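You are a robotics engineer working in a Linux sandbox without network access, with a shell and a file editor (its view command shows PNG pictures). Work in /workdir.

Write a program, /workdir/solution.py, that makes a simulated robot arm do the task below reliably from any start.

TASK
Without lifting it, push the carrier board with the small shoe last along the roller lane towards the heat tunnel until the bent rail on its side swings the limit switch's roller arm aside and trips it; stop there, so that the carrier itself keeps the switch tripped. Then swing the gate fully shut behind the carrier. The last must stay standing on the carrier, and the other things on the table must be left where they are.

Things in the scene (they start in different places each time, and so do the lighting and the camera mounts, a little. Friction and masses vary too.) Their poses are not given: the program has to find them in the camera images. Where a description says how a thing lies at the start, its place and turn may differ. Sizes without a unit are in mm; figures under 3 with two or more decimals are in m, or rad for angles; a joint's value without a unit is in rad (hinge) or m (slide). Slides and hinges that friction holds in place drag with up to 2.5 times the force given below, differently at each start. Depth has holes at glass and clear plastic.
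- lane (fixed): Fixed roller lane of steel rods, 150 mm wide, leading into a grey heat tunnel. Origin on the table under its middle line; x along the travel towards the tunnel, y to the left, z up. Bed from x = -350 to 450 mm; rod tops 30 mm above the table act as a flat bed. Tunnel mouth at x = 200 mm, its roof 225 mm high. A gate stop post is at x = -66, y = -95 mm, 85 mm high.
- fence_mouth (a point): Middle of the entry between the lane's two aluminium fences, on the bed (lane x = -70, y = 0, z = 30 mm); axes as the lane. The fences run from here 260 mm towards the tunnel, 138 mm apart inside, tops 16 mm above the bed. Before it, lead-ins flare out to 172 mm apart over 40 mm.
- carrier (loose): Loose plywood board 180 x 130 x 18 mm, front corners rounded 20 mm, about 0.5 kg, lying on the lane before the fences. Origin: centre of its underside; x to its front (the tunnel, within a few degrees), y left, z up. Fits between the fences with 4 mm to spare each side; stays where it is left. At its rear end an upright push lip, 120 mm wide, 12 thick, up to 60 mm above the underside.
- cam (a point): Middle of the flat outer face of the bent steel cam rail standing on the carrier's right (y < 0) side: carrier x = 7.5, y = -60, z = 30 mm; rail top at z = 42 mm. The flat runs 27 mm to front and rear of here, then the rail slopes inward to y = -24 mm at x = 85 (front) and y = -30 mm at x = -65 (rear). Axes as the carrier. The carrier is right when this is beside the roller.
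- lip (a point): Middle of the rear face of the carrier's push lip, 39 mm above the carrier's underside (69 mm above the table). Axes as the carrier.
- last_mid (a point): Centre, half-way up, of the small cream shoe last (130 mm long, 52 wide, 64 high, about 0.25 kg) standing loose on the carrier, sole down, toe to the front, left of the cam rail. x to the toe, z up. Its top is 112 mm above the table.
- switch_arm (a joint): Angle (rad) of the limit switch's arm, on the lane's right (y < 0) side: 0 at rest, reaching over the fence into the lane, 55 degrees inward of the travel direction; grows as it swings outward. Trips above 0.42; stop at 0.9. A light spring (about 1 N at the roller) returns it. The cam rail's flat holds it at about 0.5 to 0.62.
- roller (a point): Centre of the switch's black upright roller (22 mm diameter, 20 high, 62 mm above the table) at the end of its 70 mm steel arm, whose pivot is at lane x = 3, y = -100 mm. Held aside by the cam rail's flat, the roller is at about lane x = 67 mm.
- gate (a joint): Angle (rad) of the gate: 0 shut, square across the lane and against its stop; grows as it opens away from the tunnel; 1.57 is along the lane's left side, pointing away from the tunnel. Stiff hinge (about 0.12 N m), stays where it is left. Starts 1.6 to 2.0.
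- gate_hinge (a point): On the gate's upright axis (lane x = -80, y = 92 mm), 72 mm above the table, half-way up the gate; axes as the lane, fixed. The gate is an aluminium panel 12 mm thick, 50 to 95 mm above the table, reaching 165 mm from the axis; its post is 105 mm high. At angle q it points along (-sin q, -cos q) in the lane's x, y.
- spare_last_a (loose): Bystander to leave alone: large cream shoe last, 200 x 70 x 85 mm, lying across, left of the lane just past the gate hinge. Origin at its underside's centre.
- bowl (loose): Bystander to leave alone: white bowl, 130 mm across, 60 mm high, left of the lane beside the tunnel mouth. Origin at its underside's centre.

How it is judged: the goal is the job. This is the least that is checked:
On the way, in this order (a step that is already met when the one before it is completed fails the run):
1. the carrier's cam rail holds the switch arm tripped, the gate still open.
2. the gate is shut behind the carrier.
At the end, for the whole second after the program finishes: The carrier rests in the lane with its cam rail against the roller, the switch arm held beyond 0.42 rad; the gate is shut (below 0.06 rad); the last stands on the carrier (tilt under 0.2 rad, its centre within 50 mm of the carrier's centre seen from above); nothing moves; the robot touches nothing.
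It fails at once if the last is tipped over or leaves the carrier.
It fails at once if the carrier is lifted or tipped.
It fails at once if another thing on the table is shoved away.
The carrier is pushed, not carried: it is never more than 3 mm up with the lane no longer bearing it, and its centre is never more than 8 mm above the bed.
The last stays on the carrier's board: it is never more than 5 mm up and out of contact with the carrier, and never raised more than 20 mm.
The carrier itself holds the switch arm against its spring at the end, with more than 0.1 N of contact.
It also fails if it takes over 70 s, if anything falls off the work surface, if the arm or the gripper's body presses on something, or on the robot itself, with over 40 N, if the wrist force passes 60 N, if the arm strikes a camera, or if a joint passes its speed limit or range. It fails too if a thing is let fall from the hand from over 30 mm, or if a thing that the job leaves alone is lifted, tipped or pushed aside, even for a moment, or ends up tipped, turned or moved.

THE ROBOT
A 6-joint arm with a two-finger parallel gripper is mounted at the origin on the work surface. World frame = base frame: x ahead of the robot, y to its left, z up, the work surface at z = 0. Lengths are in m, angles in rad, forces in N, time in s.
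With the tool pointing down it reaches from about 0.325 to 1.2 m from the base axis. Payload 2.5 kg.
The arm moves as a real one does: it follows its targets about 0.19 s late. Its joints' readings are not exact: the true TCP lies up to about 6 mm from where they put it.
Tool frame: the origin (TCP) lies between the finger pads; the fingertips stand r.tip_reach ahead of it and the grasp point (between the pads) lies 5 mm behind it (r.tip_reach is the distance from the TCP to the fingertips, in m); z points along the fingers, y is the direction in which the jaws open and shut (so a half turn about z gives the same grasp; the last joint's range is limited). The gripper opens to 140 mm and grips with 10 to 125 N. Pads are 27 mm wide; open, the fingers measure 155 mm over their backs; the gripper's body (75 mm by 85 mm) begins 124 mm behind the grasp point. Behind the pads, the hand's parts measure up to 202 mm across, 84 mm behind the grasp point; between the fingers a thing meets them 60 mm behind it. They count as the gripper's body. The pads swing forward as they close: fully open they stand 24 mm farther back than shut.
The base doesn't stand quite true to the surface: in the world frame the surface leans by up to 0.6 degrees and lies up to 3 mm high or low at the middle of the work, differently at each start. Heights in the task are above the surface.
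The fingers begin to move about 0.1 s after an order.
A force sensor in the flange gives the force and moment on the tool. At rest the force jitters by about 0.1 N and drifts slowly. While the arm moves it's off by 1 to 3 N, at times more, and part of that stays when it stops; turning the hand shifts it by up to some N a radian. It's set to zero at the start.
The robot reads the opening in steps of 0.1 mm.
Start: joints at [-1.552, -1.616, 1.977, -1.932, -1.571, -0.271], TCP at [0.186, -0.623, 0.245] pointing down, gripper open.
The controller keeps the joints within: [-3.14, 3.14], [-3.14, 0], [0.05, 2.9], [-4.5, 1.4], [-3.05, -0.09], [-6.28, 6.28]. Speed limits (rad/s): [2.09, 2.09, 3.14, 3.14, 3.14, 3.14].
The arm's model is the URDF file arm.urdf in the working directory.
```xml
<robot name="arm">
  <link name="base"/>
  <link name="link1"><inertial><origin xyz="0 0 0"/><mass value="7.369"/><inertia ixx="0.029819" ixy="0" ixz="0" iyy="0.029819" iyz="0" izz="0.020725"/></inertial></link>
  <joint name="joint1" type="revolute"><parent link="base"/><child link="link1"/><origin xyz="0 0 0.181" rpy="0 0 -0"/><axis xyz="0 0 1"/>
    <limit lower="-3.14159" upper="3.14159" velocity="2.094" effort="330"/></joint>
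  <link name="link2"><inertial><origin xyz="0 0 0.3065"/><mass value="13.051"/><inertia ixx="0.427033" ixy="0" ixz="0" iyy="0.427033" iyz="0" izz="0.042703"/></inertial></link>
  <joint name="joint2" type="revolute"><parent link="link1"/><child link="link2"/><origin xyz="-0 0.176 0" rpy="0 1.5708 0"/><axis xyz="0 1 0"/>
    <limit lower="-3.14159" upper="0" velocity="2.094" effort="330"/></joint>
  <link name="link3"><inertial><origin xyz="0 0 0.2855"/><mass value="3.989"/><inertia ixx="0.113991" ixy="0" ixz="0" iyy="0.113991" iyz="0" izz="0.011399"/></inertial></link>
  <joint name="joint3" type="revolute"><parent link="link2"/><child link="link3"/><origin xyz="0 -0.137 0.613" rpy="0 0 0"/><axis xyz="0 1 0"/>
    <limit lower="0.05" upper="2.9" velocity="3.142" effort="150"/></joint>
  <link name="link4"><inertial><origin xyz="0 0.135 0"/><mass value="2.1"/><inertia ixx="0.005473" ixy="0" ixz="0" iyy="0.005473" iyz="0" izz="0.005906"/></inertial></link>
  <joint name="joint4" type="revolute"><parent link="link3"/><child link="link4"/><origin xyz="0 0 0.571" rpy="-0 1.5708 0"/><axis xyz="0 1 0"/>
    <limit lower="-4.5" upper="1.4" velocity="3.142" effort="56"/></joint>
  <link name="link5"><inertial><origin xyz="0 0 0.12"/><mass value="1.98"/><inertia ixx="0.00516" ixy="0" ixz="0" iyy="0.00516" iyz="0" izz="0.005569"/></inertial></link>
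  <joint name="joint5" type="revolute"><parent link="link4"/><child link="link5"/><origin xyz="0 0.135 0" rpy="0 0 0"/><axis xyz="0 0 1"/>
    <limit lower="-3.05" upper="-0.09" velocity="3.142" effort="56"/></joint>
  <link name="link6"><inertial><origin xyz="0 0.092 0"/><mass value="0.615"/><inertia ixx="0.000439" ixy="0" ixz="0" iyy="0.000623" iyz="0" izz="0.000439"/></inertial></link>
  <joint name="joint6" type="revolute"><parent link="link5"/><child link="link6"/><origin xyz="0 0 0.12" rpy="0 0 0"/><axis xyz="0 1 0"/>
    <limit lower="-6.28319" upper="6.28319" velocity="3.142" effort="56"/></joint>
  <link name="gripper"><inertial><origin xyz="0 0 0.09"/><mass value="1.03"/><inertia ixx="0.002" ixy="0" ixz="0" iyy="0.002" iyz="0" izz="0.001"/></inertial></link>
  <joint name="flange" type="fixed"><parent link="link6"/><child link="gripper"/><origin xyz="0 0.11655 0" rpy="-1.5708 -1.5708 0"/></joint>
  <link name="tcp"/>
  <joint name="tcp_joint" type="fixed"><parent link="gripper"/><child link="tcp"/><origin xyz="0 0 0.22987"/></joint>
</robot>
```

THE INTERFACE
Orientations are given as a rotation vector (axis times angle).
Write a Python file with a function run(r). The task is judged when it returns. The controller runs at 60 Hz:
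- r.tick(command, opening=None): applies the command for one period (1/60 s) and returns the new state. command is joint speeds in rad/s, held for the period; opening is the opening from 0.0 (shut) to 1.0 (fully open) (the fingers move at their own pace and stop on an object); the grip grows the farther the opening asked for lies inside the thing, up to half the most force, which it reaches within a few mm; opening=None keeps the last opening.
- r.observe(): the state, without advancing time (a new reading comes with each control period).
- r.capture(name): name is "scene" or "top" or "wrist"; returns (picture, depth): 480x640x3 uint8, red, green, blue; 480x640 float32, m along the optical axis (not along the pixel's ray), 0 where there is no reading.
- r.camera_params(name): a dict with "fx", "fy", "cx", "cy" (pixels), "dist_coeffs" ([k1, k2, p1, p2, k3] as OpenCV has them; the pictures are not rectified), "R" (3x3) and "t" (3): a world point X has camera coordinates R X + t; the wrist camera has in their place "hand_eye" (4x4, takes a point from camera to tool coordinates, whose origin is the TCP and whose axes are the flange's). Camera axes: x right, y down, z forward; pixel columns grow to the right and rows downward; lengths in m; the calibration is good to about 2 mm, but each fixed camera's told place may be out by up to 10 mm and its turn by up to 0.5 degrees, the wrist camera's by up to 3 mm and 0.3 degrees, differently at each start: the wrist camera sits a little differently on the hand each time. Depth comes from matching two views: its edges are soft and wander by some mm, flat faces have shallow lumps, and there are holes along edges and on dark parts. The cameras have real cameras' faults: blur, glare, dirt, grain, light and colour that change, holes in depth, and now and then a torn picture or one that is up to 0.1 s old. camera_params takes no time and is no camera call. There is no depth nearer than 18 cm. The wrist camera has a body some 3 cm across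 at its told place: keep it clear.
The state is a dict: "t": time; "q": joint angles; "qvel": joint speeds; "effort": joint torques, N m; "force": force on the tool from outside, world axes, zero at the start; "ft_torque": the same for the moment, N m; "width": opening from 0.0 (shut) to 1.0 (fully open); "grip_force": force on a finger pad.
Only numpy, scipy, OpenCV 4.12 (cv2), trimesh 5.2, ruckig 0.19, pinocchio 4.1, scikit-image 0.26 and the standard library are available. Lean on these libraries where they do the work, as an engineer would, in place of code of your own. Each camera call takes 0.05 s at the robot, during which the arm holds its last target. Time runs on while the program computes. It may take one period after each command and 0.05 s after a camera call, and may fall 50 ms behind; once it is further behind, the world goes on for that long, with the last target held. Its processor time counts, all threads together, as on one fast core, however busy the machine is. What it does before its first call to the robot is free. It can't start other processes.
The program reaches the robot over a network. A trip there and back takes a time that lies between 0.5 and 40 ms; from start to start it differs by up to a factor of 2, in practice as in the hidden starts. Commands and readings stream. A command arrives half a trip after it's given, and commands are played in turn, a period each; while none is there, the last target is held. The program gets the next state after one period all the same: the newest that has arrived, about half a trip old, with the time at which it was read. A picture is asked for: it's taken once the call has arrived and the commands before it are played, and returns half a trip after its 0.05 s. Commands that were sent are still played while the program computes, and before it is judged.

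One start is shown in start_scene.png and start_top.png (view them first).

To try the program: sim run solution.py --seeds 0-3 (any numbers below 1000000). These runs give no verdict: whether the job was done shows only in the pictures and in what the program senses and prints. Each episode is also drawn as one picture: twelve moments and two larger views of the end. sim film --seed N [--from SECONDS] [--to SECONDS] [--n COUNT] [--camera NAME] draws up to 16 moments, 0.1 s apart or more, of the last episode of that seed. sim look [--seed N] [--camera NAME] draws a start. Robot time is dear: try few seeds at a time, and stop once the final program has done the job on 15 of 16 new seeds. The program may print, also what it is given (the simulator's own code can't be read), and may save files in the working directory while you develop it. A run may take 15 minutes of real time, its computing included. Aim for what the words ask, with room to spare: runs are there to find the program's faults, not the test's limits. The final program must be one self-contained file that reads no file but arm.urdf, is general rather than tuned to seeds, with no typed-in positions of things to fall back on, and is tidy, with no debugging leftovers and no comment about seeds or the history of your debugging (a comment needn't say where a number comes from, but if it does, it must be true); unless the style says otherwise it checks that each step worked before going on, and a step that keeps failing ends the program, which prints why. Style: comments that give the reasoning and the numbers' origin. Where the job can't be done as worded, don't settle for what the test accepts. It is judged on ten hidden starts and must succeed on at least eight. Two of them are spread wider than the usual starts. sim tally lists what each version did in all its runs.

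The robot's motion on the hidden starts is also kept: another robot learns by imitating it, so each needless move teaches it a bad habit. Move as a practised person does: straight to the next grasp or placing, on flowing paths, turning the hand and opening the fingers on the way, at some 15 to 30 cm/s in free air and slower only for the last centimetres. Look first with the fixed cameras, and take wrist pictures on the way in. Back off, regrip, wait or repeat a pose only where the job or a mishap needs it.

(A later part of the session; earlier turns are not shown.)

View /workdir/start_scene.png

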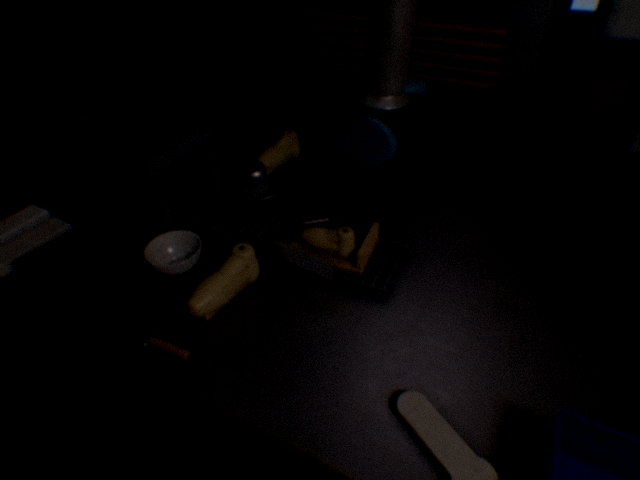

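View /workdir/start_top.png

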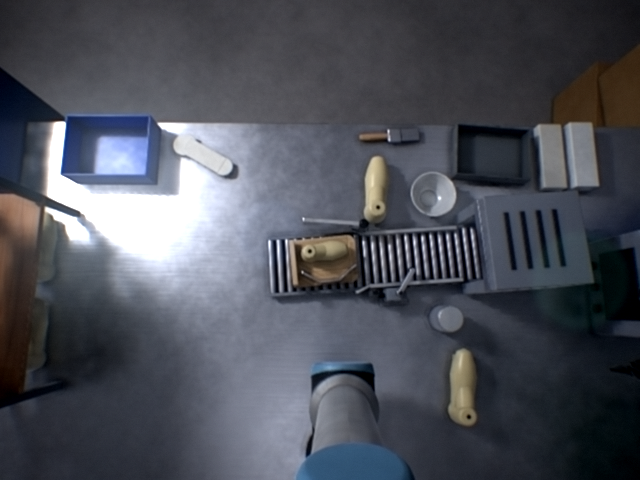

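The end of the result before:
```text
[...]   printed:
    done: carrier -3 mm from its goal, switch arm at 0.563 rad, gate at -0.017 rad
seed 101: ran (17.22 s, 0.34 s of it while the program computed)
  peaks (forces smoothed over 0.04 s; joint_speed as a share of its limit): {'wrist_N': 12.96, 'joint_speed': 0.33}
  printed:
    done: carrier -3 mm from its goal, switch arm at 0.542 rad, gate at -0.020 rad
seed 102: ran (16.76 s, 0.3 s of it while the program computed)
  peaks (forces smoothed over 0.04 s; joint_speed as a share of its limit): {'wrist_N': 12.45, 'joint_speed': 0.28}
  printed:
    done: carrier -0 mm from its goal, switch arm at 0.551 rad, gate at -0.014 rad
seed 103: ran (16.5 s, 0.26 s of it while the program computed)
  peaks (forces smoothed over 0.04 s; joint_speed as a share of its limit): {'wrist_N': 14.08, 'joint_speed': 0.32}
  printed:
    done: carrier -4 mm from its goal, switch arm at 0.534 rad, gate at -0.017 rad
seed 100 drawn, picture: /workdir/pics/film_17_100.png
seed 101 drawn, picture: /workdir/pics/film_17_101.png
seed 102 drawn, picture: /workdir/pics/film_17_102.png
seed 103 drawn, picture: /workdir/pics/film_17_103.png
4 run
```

```bash
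cd /workdir; sim film --seed 101 --from 5.5 --to 15.5 --n 16 --camera wrist; sim film --seed 102 --from 9 --to 15.5 --n 16 --camera scene; sim run solution.py --seeds 104-109
```

```text
picture: /workdir/pics/part_0_101.png
picture: /workdir/pics/part_1_102.png
seed 104: ran (16.92 s, 0.33 s of it while the program computed)
  peaks (forces smoothed over 0.04 s; joint_speed as a share of its limit): {'wrist_N': 12.07, 'joint_speed': 0.29}
  printed:
    done: carrier -3 mm from its goal, switch arm at 0.550 rad, gate at -0.022 rad
seed 105: ran (17.18 s, 0.33 s of it while the program computed)
  peaks (forces smoothed over 0.04 s; joint_speed as a share of its limit): {'wrist_N': 12.87, 'joint_speed': 0.33}
  printed:
    done: carrier -1 mm from its goal, switch arm at 0.553 rad, gate at -0.011 rad
seed 106: ran (17.08 s, 0.26 s of it while the program computed)
  peaks (forces smoothed over 0.04 s; joint_speed as a share of its limit): {'wrist_N': 11.05, 'joint_speed': 0.32}
  printed:
    done: carrier -1 mm from its goal, switch arm at 0.562 rad, gate at -0.019 rad
seed 107: ran (17.08 s, 0.36 s of it while the program computed)
  peaks (forces smoothed over 0.04 s; joint_speed as a share of its limit): {'wrist_N': 12.92, 'joint_speed': 0.36}
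  printed:
    done: carrier -0 mm from its goal, switch arm at 0.540 rad, gate at -0.016 rad
seed 108: ran (16.97 s, 0.29 s of it while the program computed)
  peaks (forces smoothed over 0.04 s; joint_speed as a share of its limit): {'wrist_N': 11.82, 'joint_speed': 0.3}
  printed:
    done: carrier -2 mm from its goal, switch arm at 0.570 rad, gate at -0.015 rad
seed 109: ran (17.4 s, 0.28 s of it while the program computed)
  peaks (forces smoothed over 0.04 s; joint_speed as a share of its limit): {'wrist_N': 12.12, 'joint_speed': 0.33}
  printed:
    done: carrier +1 mm from its goal, switch arm at 0.576 rad, gate at -0.018 rad
seed 104 drawn, picture: /workdir/pics/film_23_104.png
seed 105 drawn, picture: /workdir/pics/film_23_105.png
seed 106 drawn, picture: /workdir/pics/film_23_106.png
seed 107 drawn, picture: /workdir/pics/film_23_107.png
seed 108 drawn, picture: /workdir/pics/film_23_108.png
seed 109 drawn, picture: /workdir/pics/film_23_109.png
6 run
```

View /workdir/pics/part_0_101.png

View /workdir/pics/part_1_102.png

```bash
cd /workdir; sed -n '1,70p;/^def survey/,$p' solution.py
```

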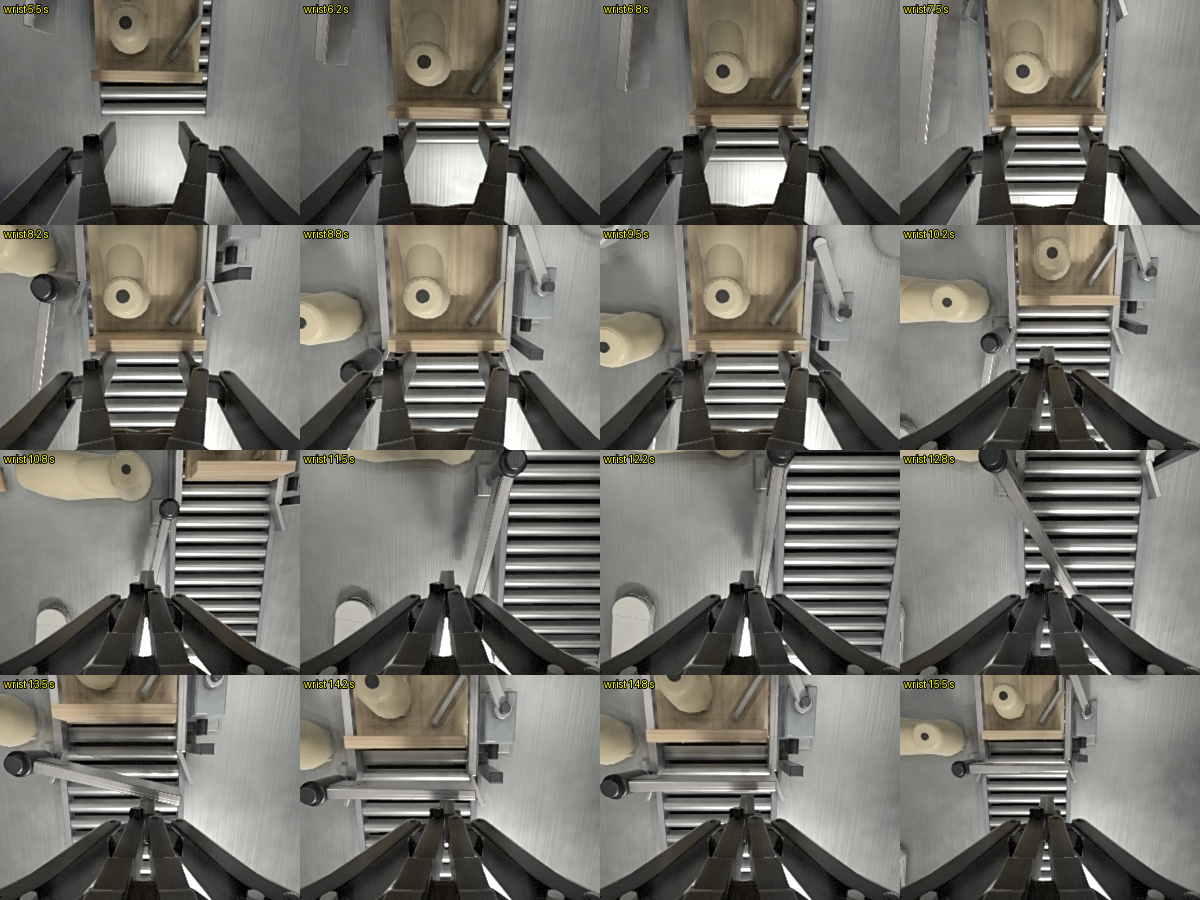

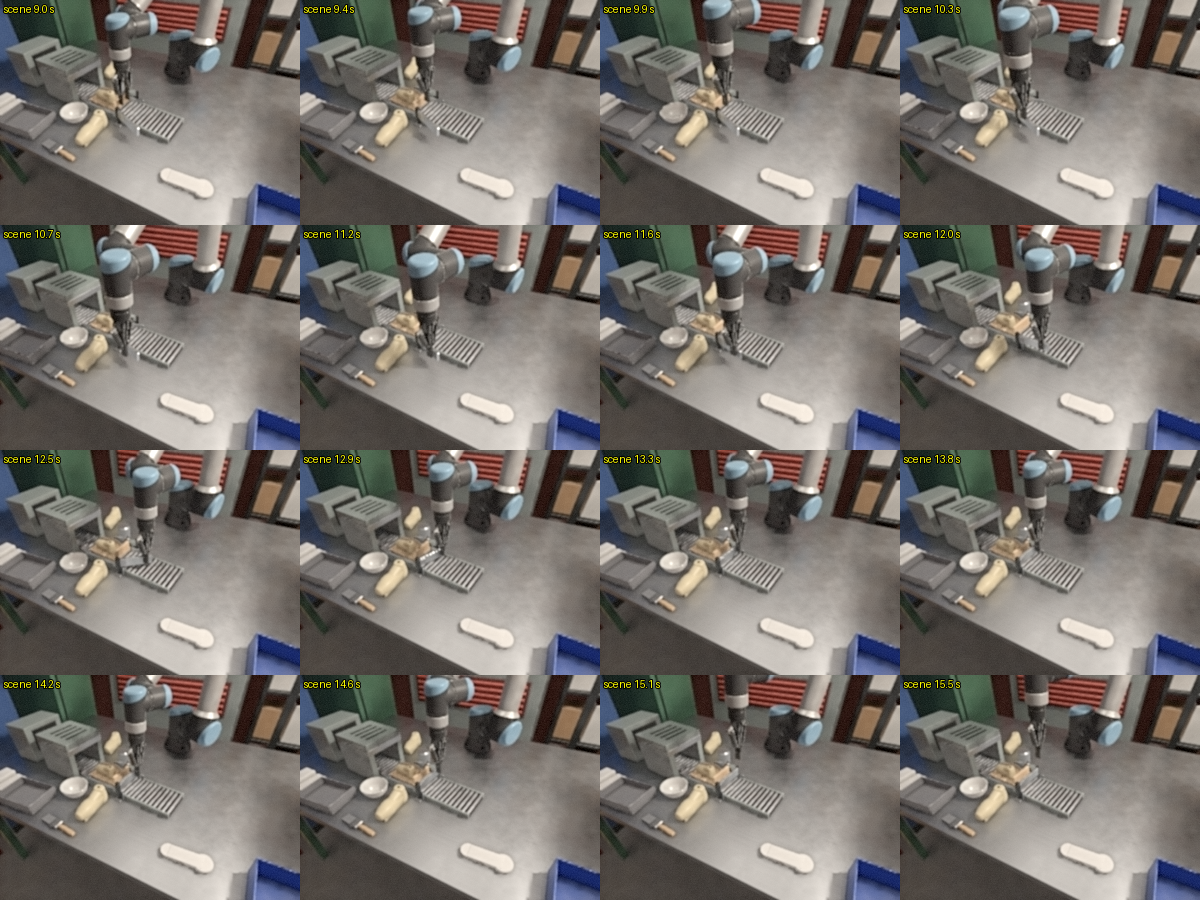

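```text
"""Push the carrier along the lane until its cam trips the switch, then shut the gate.

The lane, carrier, gate and switch arm are found by their flat tops in depth pictures.
The top camera gives the rough layout, a wrist picture on the way in the exact one, and a
wrist picture after each step checks it. The hand points down and faces along the lane
throughout, with its camera on the tunnel side.

Lengths are in m. Sizes come from the task description unless marked "measured", which
means read off depth pictures of the part.
"""
import time
from collections import deque
from dataclasses import dataclass, replace

import cv2
import numpy as np
import pinocchio as pin
from scipy.interpolate import BSpline, CubicHermiteSpline
from scipy.ndimage import map_coordinates

MM = 1e-3
DT = 1 / 60
CAMERA_CALL = 0.05

MODEL = pin.buildModelFromUrdf("arm.urdf")
MODEL_DATA = MODEL.createData()
TCP = MODEL.getFrameId("tcp")

# Places in the lane's frame.
FENCE_MOUTH_X = -70 * MM
HINGE = np.array([-80, 92, 0]) * MM
SWITCH_PIVOT = np.array([3, -100, 0]) * MM
SWITCH_REST = np.radians(55)
CARRIER_GOAL_X = (67 - 7.5) * MM    # the middle of the cam's flat is then beside the roller
CARRIER_HALF_LENGTH = 90 * MM
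GATE_HALF_THICKNESS = 6 * MM

# What counts as done.
CARRIER_TOLERANCE = 12 * MM         # under half of the 27 mm that the flat runs each way
SWITCH_TRIPPED = 0.42
GATE_SHUT = 0.025                   # 0.06 is allowed; the measurement is good to about 0.02
ATTEMPTS = 3

# The hand.
PAD_HALF_WIDTH = 13.5 * MM
PAD_THICKNESS = 7.5 * MM            # (155 over the fingers' backs - 140 opening) / 2
PUSH_OPENING = 0.5                  # two contacts 70 mm apart keep the carrier from slewing
PUSH_HEIGHT = 79 * MM               # TCP; the tips are then near the lip's middle (69 mm), and the
                                    # switch arm lies beyond the wrist camera's 18 cm blind range
GATE_TIP_HEIGHT = 70 * MM           # about the middle of the panel (50 to 95)
HOP_HEIGHT = 150 * MM               # TCP; the tips cross the gate some 30 mm above it
GATE_RADIUS = 135 * MM              # a long lever, yet 30 mm short of the panel's end

# Speeds (m/s) and acceleration (m/s^2).
FREE_SPEED = 0.28
LOOK_SPEED = 0.18
ENTRY_SPEED = 0.08
PUSH_SPEED = 0.14
SWING_SPEED = 0.16
TOUCH_SPEED = 0.04
SEAT_SPEED = 0.012
ACCELERATION = 0.5

# Forces (N).
JAM_FORCE = 22.0                    # well over the sliding drag, well under the 40 N limit
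STOP_FORCE = 3.0                    # rise over the hinge's drag that means the gate is home


class Failure(Exception):
    """A step that could not be made to work."""
def survey(robot):
    """The rough layout, from the top camera."""
    params = robot.camera_params("top")
    camera, world_to_camera = Camera(params, noise=3 * MM), np.eye(4)
    world_to_camera[:3, :3], world_to_camera[:3, 3] = params["R"], params["t"]
    for _ in range(2 * ATTEMPTS):
        scene = finish(fit_scene(View(camera, robot.capture("top")[1], np.linalg.inv(world_to_camera))))
        if scene is not None:
            return scene
    raise Failure("the top camera does not show the lane with the carrier on it")


def inspect(arm, lane, good):
    """Look from a standstill. A picture that fails `good` may just be a bad one, so it is retaken."""
    arm.settle()
    scene = None
    for _ in range(ATTEMPTS):
        scene = finish(fit_scene(arm.snap(), lane)) or scene
        if scene is not None and good(scene):
            break
    if scene is None:
        raise Failure("the wrist camera does not show the lane with the carrier on it")
    return scene


def push_start(scene, speed):
    """The path row with the pads 12 mm behind the lip."""
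    x, y, _ = scene.lip
    return in_lane(scene.lane, [x - PAD_HALF_WIDTH - 12 * MM, y, PUSH_HEIGHT, speed])[0]


def approach(arm, rough):
    """Fly in over the carrier, looking on the way, and hook down behind the lip."""
    start = local(rough.lane, arm.target[:3])
    x, y, _ = rough.lip
    behind = x - PAD_HALF_WIDTH - 45 * MM
    over = np.array([x + 0.11, y])
    # At 0.30 m the fingertips pass the tunnel's roof (225 mm) with 60 mm to spare.
    cruise = [[*(start[:2] + share * (over - start[:2])), 0.30, FREE_SPEED] for share in (0.12, 0.4, 0.7)]
    path = curve(arm.here(FREE_SPEED), in_lane(rough.lane, cruise + [
        [*over, 0.25, LOOK_SPEED], [behind, y, 0.19, LOOK_SPEED],
        [behind, y, 0.12, LOOK_SPEED], [behind, y, PUSH_HEIGHT, 0.1]]), push_start(rough, TOUCH_SPEED))
    turn = wrap(yaw_of(rough.lane) - arm.target[3])
    path[:, 3] = arm.target[3] + turn * smoothstep(arc_length(path) / (0.7 * arc_length(path)[-1]))

    # From over lane x = -170 mm the fence mouth, the gate and the carrier are all in the picture.
    rest = arm.follow(path, PUSH_OPENING, TOUCH_SPEED,
                      until=lambda: local(rough.lane, arm.position)[0] < max(-0.17, x + 0.08))
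    fit = Background(fit_scene(arm.snap(), rough.lane))
    rest = arm.follow(rest, None, TOUCH_SPEED, until=lambda: fit.done() or arm.target[2] < 0.16)
    scene = fit.result
    if scene is None or (scene.gate is None and rough.gate is None):
        # No use could be made of the picture: brake along the path and look again.
        cut = np.searchsorted(arc_length(rest), 1.1 * arm.target[4] ** 2 / (2 * ACCELERATION))
        arm.follow(rest[:cut + 2])
        rest = rest[cut + 1:]
        scene = inspect(arm, rough.lane, lambda seen: seen.gate is not None or rough.gate is not None)
    if scene.gate is None:
        scene.gate = rough.gate

    # What the wrist picture corrects is blended into the rest of the way down.
    shift = push_start(scene, 0)[:4] - rest[-1, :4]
    shift[3] = wrap(shift[3])
    length = arc_length(rest)
    rest[:, :4] += smoothstep(length / (0.7 * length[-1]))[:, None] * shift
    arm.follow(rest, None, TOUCH_SPEED)
    return scene


def push(arm, scene):
    """Push the carrier to its goal, centring it before it enters the fences. False on a jam."""
    x0, y0, z0 = local(scene.lane, arm.target[:3])
    contact = scene.lip[0] - PAD_HALF_WIDTH
    goal = CARRIER_GOAL_X - CARRIER_HALF_LENGTH - PAD_HALF_WIDTH
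    # The board's straight sides start 160 mm ahead of the lip, where its 20 mm corners end.
    entry = max(FENCE_MOUTH_X - 160 * MM - PAD_HALF_WIDTH, contact + 50 * MM)
    x = np.linspace(x0, goal, 200)
    y = y0 - scene.lip[1] * smoothstep((x - contact) / (entry - contact))
    # Sinking 2 mm on the way means that the pads' friction never lifts the lip.
    z = z0 - 2 * MM * (x - x0) / 0.28
    # Gently on to the lip and through the lead-ins, then faster. The arm is 0.19 s behind its
    # target, so each change of pace is set a little past the place that calls for it.
    speed = np.interp(x, [contact + 12 * MM, contact + 25 * MM, entry + 20 * MM, entry + 50 * MM],
                      [TOUCH_SPEED, ENTRY_SPEED, ENTRY_SPEED, PUSH_SPEED])
    speed = np.minimum(speed, np.interp(goal - x, [0, 30 * MM], [TOUCH_SPEED / 2, PUSH_SPEED]))
    path = in_lane(scene.lane, np.c_[x, y, z, speed])
    path[:, 3] = arm.target[3]
    tare = arm.force(12)
    jammed = arm.follow(path, until=lambda: np.linalg.norm(arm.force() - tare) > JAM_FORCE) is not None
    if jammed:
        arm.ease_off()
        here = arm.here(ENTRY_SPEED)
        arm.follow(np.vstack([here, here - np.r_[8 * MM * scene.lane[:3, 0], 0, 0]]))
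    return not jammed


def tripped(scene):
    """Is the cam's flat beside the roller, and the arm swung aside?

    The thin steel arm can be lost in a hole in the depth. The carrier's place then decides alone:
    between the fences, the flat can't be there without holding the roller aside.
    """
    return (abs(scene.shortfall) < CARRIER_TOLERANCE
            and (scene.switch is None or scene.switch > SWITCH_TRIPPED))


def trip_switch(arm, scene):
    """Push until the wrist camera shows the cam holding the switch arm aside."""
    for _ in range(ATTEMPTS):
        touching = push(arm, scene)
        seen = inspect(arm, scene.lane, tripped)
        scene = replace(seen, gate=scene.gate if scene.gate is not None else seen.gate)
        if tripped(scene):
            if touching:
                # The pads are on the lip, so any gap that the picture shows between them is the
                # camera's own error. Taking it out places the gate's stop to about 2 mm.
                gap = scene.lip[0] - PAD_HALF_WIDTH - local(scene.lane, arm.position)[0]
                scene.lane = scene.lane @ planar(x=-np.clip(gap, -8 * MM, 8 * MM))
            return scene
        if scene.shortfall < 3 * MM:    # more pushing would not help
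            break
    raise Failure(f"the switch is not tripped ({scene})")


def beside_gate(angle, gap=0.0):
    """Lane x, y at which the shut fingers stand `gap` off the gate's outer face."""
    along = np.array([-np.sin(angle), -np.cos(angle)])
    outward = np.array([-np.cos(angle), np.sin(angle)])
    fingers = abs(outward) @ [PAD_HALF_WIDTH, PAD_THICKNESS]
    return HINGE[:2] + GATE_RADIUS * along + (GATE_HALF_THICKNESS + fingers + gap) * outward


def swing_gate(arm, scene, lead_in):
    """Come down outside the gate, sweep it round on to its stop and draw back up."""
    def rows(points):
        path = in_lane(scene.lane, points)
        path[:, 3] = arm.target[3]
        return path

    low = GATE_TIP_HEIGHT + arm.robot.tip_reach
    outside = beside_gate(scene.gate, 35 * MM)
    descent = curve(arm.here(FREE_SPEED), rows(lead_in + [
        [*outside, HOP_HEIGHT, SWING_SPEED], [*outside, low, 0.1],
        [*beside_gate(scene.gate, 7 * MM), low, TOUCH_SPEED]]))
    # The sweep slows to a creep 4 mm before the stop, and creeps on until the stop is
    # felt, 8 mm beyond its expected place at most.
    margin = 4 * MM / GATE_RADIUS
    angles = np.linspace(max(scene.gate, 2 * margin), margin, 100)
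    travel = (angles[0] - angles) * GATE_RADIUS
    speeds = np.minimum(np.interp(travel, [8 * MM, 30 * MM], [TOUCH_SPEED, SWING_SPEED]),
                        np.interp(travel[-1] - travel, [0, 25 * MM], [SEAT_SPEED, SWING_SPEED]))
    sweep = rows([[*beside_gate(a), low, v] for a, v in zip(angles, speeds)])
    tare = arm.force(12)
    if arm.follow(np.vstack([descent, sweep]), 0.0, SEAT_SPEED,
                  until=lambda: np.linalg.norm(arm.force() - tare) > JAM_FORCE) is None:
        drag = arm.force(12)
        arm.follow(rows([[*beside_gate(a), low, SEAT_SPEED] for a in (margin, -2 * margin)]),
                   until=lambda: (drag - arm.force()) @ scene.lane[:3, 0] > STOP_FORCE)
    arm.ease_off()

    # Off the gate first, so that the pads don't drag up its face; then up to where the camera
    # sees gate, last and switch together.
    x, y, z = local(scene.lane, arm.target[:3])
    angle = np.arctan2(HINGE[0] - x, HINGE[1] - y)
    back = np.array([x, y]) + 15 * MM * np.array([-np.cos(angle), np.sin(angle)])
    arm.follow(curve(arm.here(0.1), rows([[*(back + [x, y]) / 2, z, 0.1], [*back, z, 0.1],
                                          [*back, z + 40 * MM, FREE_SPEED], [*back, 0.20, FREE_SPEED]])))


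def shut(scene):
    return scene.gate is not None and scene.gate < GATE_SHUT


def last_stands(scene):
    """Standing, its top is 112 mm above the table; on its side it would be 100 mm."""
    return scene.load_top > 106 * MM


def shut_gate(arm, scene):
    """Swing the gate until the wrist camera shows it shut, and check the rest once more."""
    if scene.gate is None:
        raise Failure("the gate was not found in any picture")
    # The hand leaves the lip straight back, so as not to drag it up, and hops over the gate.
    x, y, z = local(scene.lane, arm.target[:3])
    lead_in = [[x - 25 * MM, y, z, 0.12], [x - 40 * MM, y + 15 * MM, HOP_HEIGHT + 10 * MM, FREE_SPEED]]
    for _ in range(ATTEMPTS):
        swing_gate(arm, scene, lead_in)
        seen = inspect(arm, scene.lane, lambda s: shut(s) and tripped(s) and last_stands(s))
        if not last_stands(seen):
            raise Failure("the last is no longer standing on the carrier")
        if not tripped(seen):
            raise Failure(f"the carrier no longer holds the switch tripped ({seen})")
        if shut(seen):
            return seen
        if seen.gate is None:
            raise Failure("the gate can't be seen after the swing")
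        scene, lead_in = seen, [[*beside_gate(seen.gate, 35 * MM), 0.19, FREE_SPEED]]
    raise Failure(f"the gate stays open by {scene.gate:.2f} rad")


def run(r):
    try:
        arm = Arm(r)
        scene = approach(arm, survey(r))
        scene = trip_switch(arm, scene)
        scene = shut_gate(arm, scene)
        print("done:", scene)
    except Failure as failure:
        print("stopped:", failure)
```

```bash
cd /workdir; sim run solution.py --seeds 110-115 | grep -v drawn; sim tally; python - <<'E'
import cv2,glob,numpy as np
w=[];t=[]
for s in range(100,116):
    im=cv2.imread(sorted(glob.glob(f'pics/film_*_{s}.png'))[-1])
    w.append(im[675:975,50:500]);t.append(cv2.resize(im[770:1070,750:1200],(450,300)))
for n,a in(('a',w),('b',t)):cv2.imwrite(n+'.png',np.vstack([np.hstack(a[i:i+4]) for i in range(0,16,4)]))
E
```

View /workdir/a.png

View /workdir/b.png

```text
seed 110: ran (17.21 s, 0.28 s of it while the program computed)
  peaks (forces smoothed over 0.04 s; joint_speed as a share of its limit): {'wrist_N': 11.96, 'joint_speed': 0.34}
  printed:
    done: carrier -4 mm from its goal, switch arm at 0.540 rad, gate at -0.008 rad
seed 111: ran (15.97 s, 0.22 s of it while the program computed)
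  peaks (forces smoothed over 0.04 s; joint_speed as a share of its limit): {'wrist_N': 15.35, 'joint_speed': 0.29}
  printed:
    done: carrier -2 mm from its goal, switch arm at 0.525 rad, gate at -0.011 rad
seed 112: ran (17.53 s, 0.26 s of it while the program computed)
  peaks (forces smoothed over 0.04 s; joint_speed as a share of its limit): {'wrist_N': 13.64, 'joint_speed': 0.31}
  printed:
    done: carrier -1 mm from its goal, switch arm at 0.540 rad, gate at -0.017 rad
seed 113: ran (16.71 s, 0.3 s of it while the program computed)
  peaks (forces smoothed over 0.04 s; joint_speed as a share of its limit): {'wrist_N': 13.22, 'joint_speed': 0.32}
  printed:
    done: carrier -1 mm from its goal, switch arm at 0.572 rad, gate at -0.018 rad
seed 114: ran (16.63 s, 0.33 s of it while the program computed)
  peaks (forces smoothed over 0.04 s; joint_speed as a share of its limit): {'wrist_N': 15.36, 'joint_speed': 0.3}
  printed:
    done: carrier -1 mm from its goal, switch arm at 0.556 rad, gate at -0.015 rad
seed 115: ran (16.83 s, 0.33 s of it while the program computed)
  peaks (forces smoothed over 0.04 s; joint_speed as a share of its limit): {'wrist_N': 14.88, 'joint_speed': 0.31}
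  printed:
    done: carrier -1 mm from its goal, switch arm at 0.583 rad, gate at -0.021 rad
6 run
version 1, grab.py: 6 runs, on seeds 0-5; peak wrist force 0 N, highest fall 0 mm, largest shift of a thing to be left alone 0 mm
version 2, explore.py: 2 runs, on seeds 0-1; peak wrist force 2 N, highest fall 0 mm, largest shift of a thing to be left alone 0 mm
version 3, dev.py: 3 runs, on seeds 0-2; peak wrist force 19 N, highest fall 0 mm, largest shift of a thing to be left alone 0 mm
version 4, devA.py: 1 runs, on seeds 3; peak wrist force 15 N, highest fall 0 mm, largest shift of a thing to be left alone 0 mm
version 5, devB.py: 1 runs, on seeds 4; peak wrist force 11 N, highest fall 0 mm, largest shift of a thing to be left alone 0 mm
version 6, solution.py as it stands: 16 runs, on seeds 100-115; peak wrist force 15 N, highest fall 0 mm, largest shift of a thing to be left alone 0 mm
```

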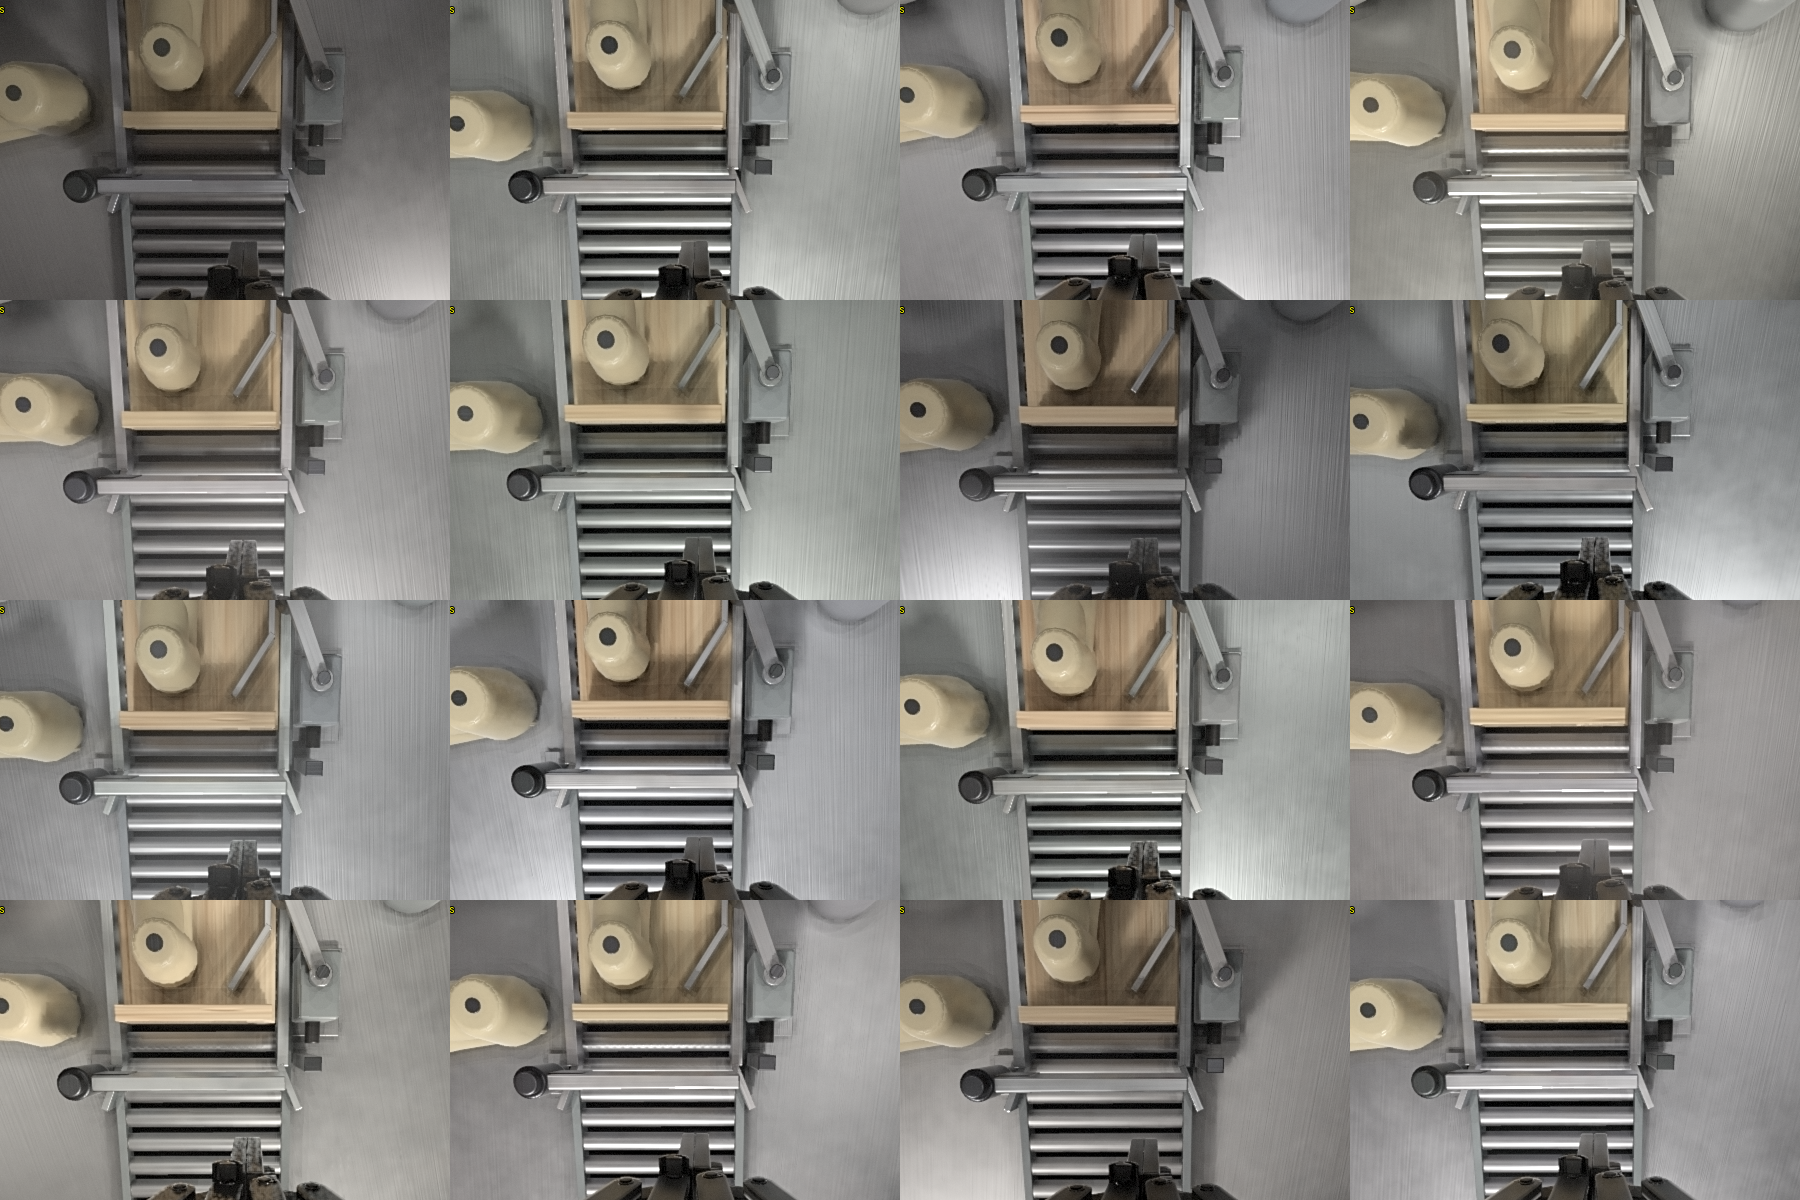

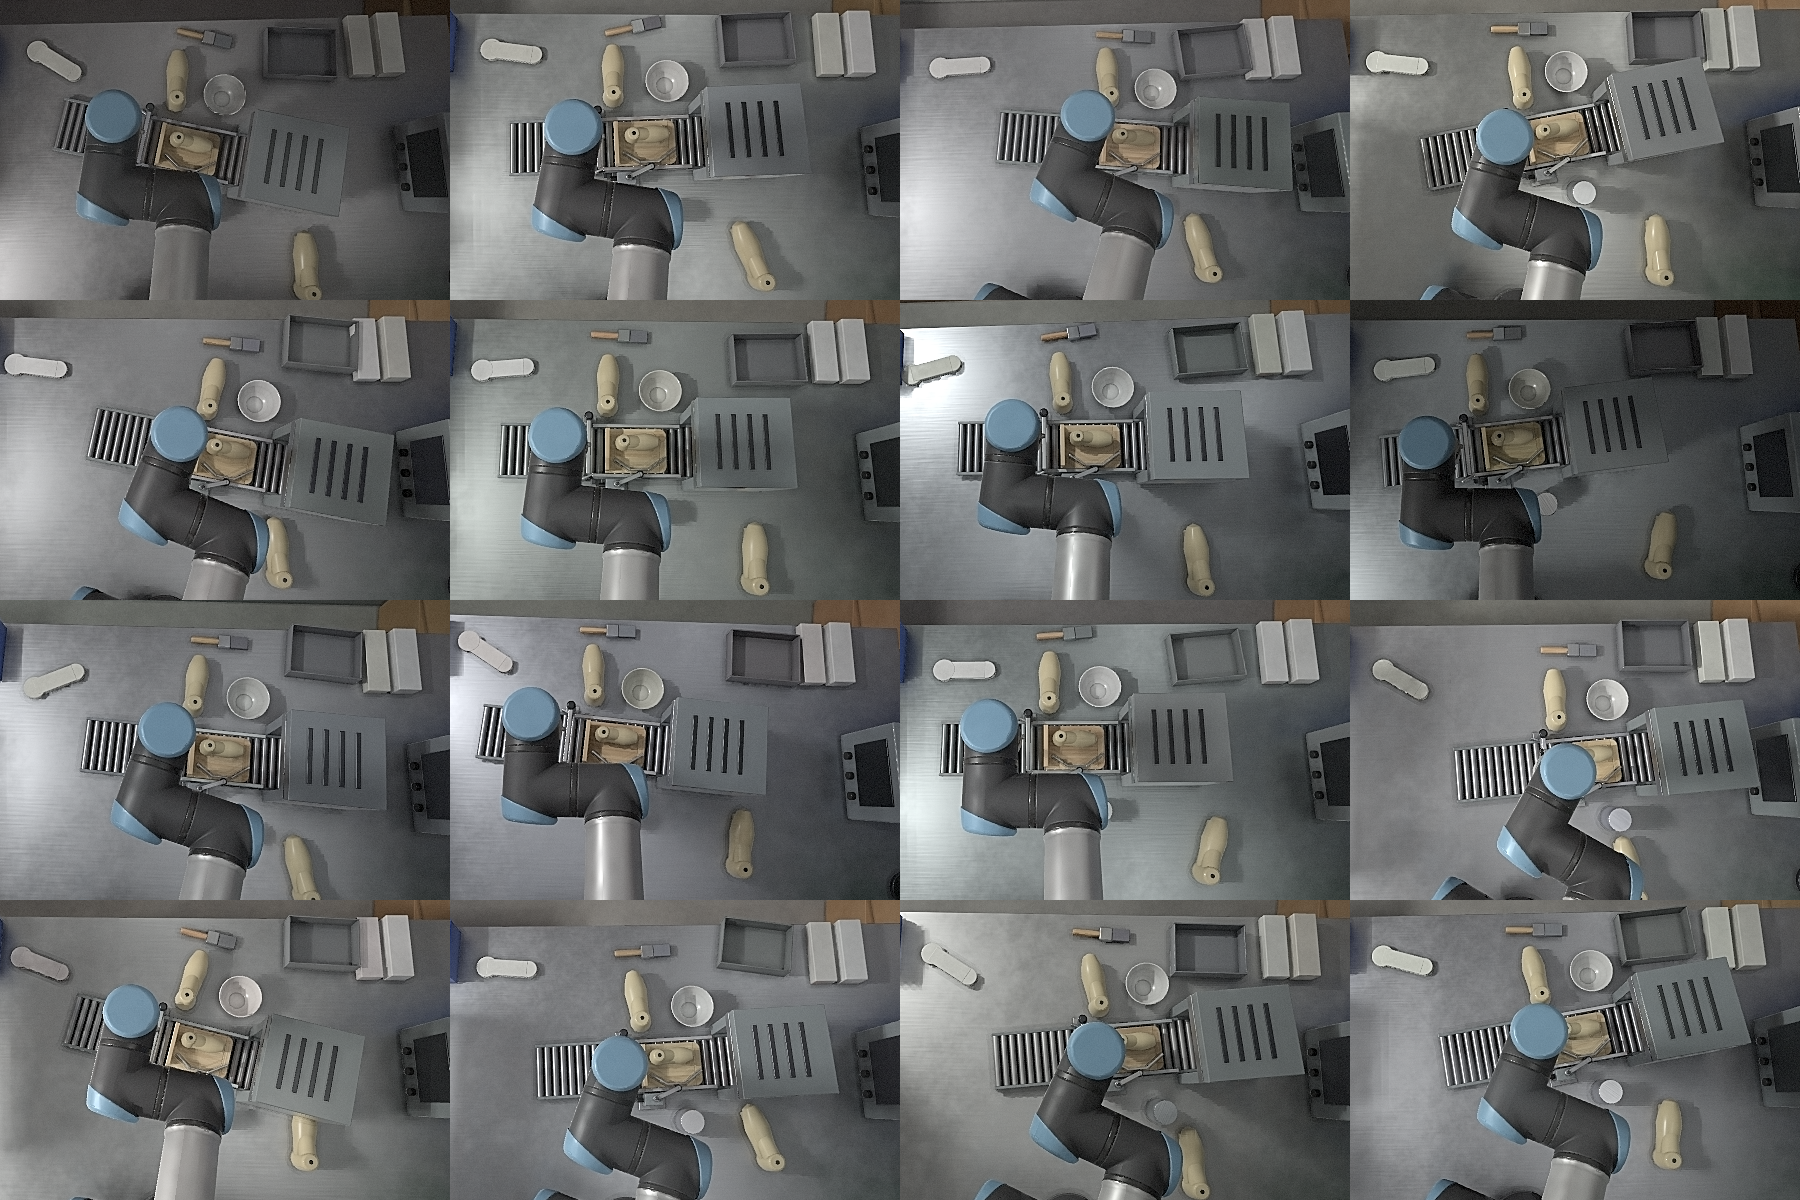

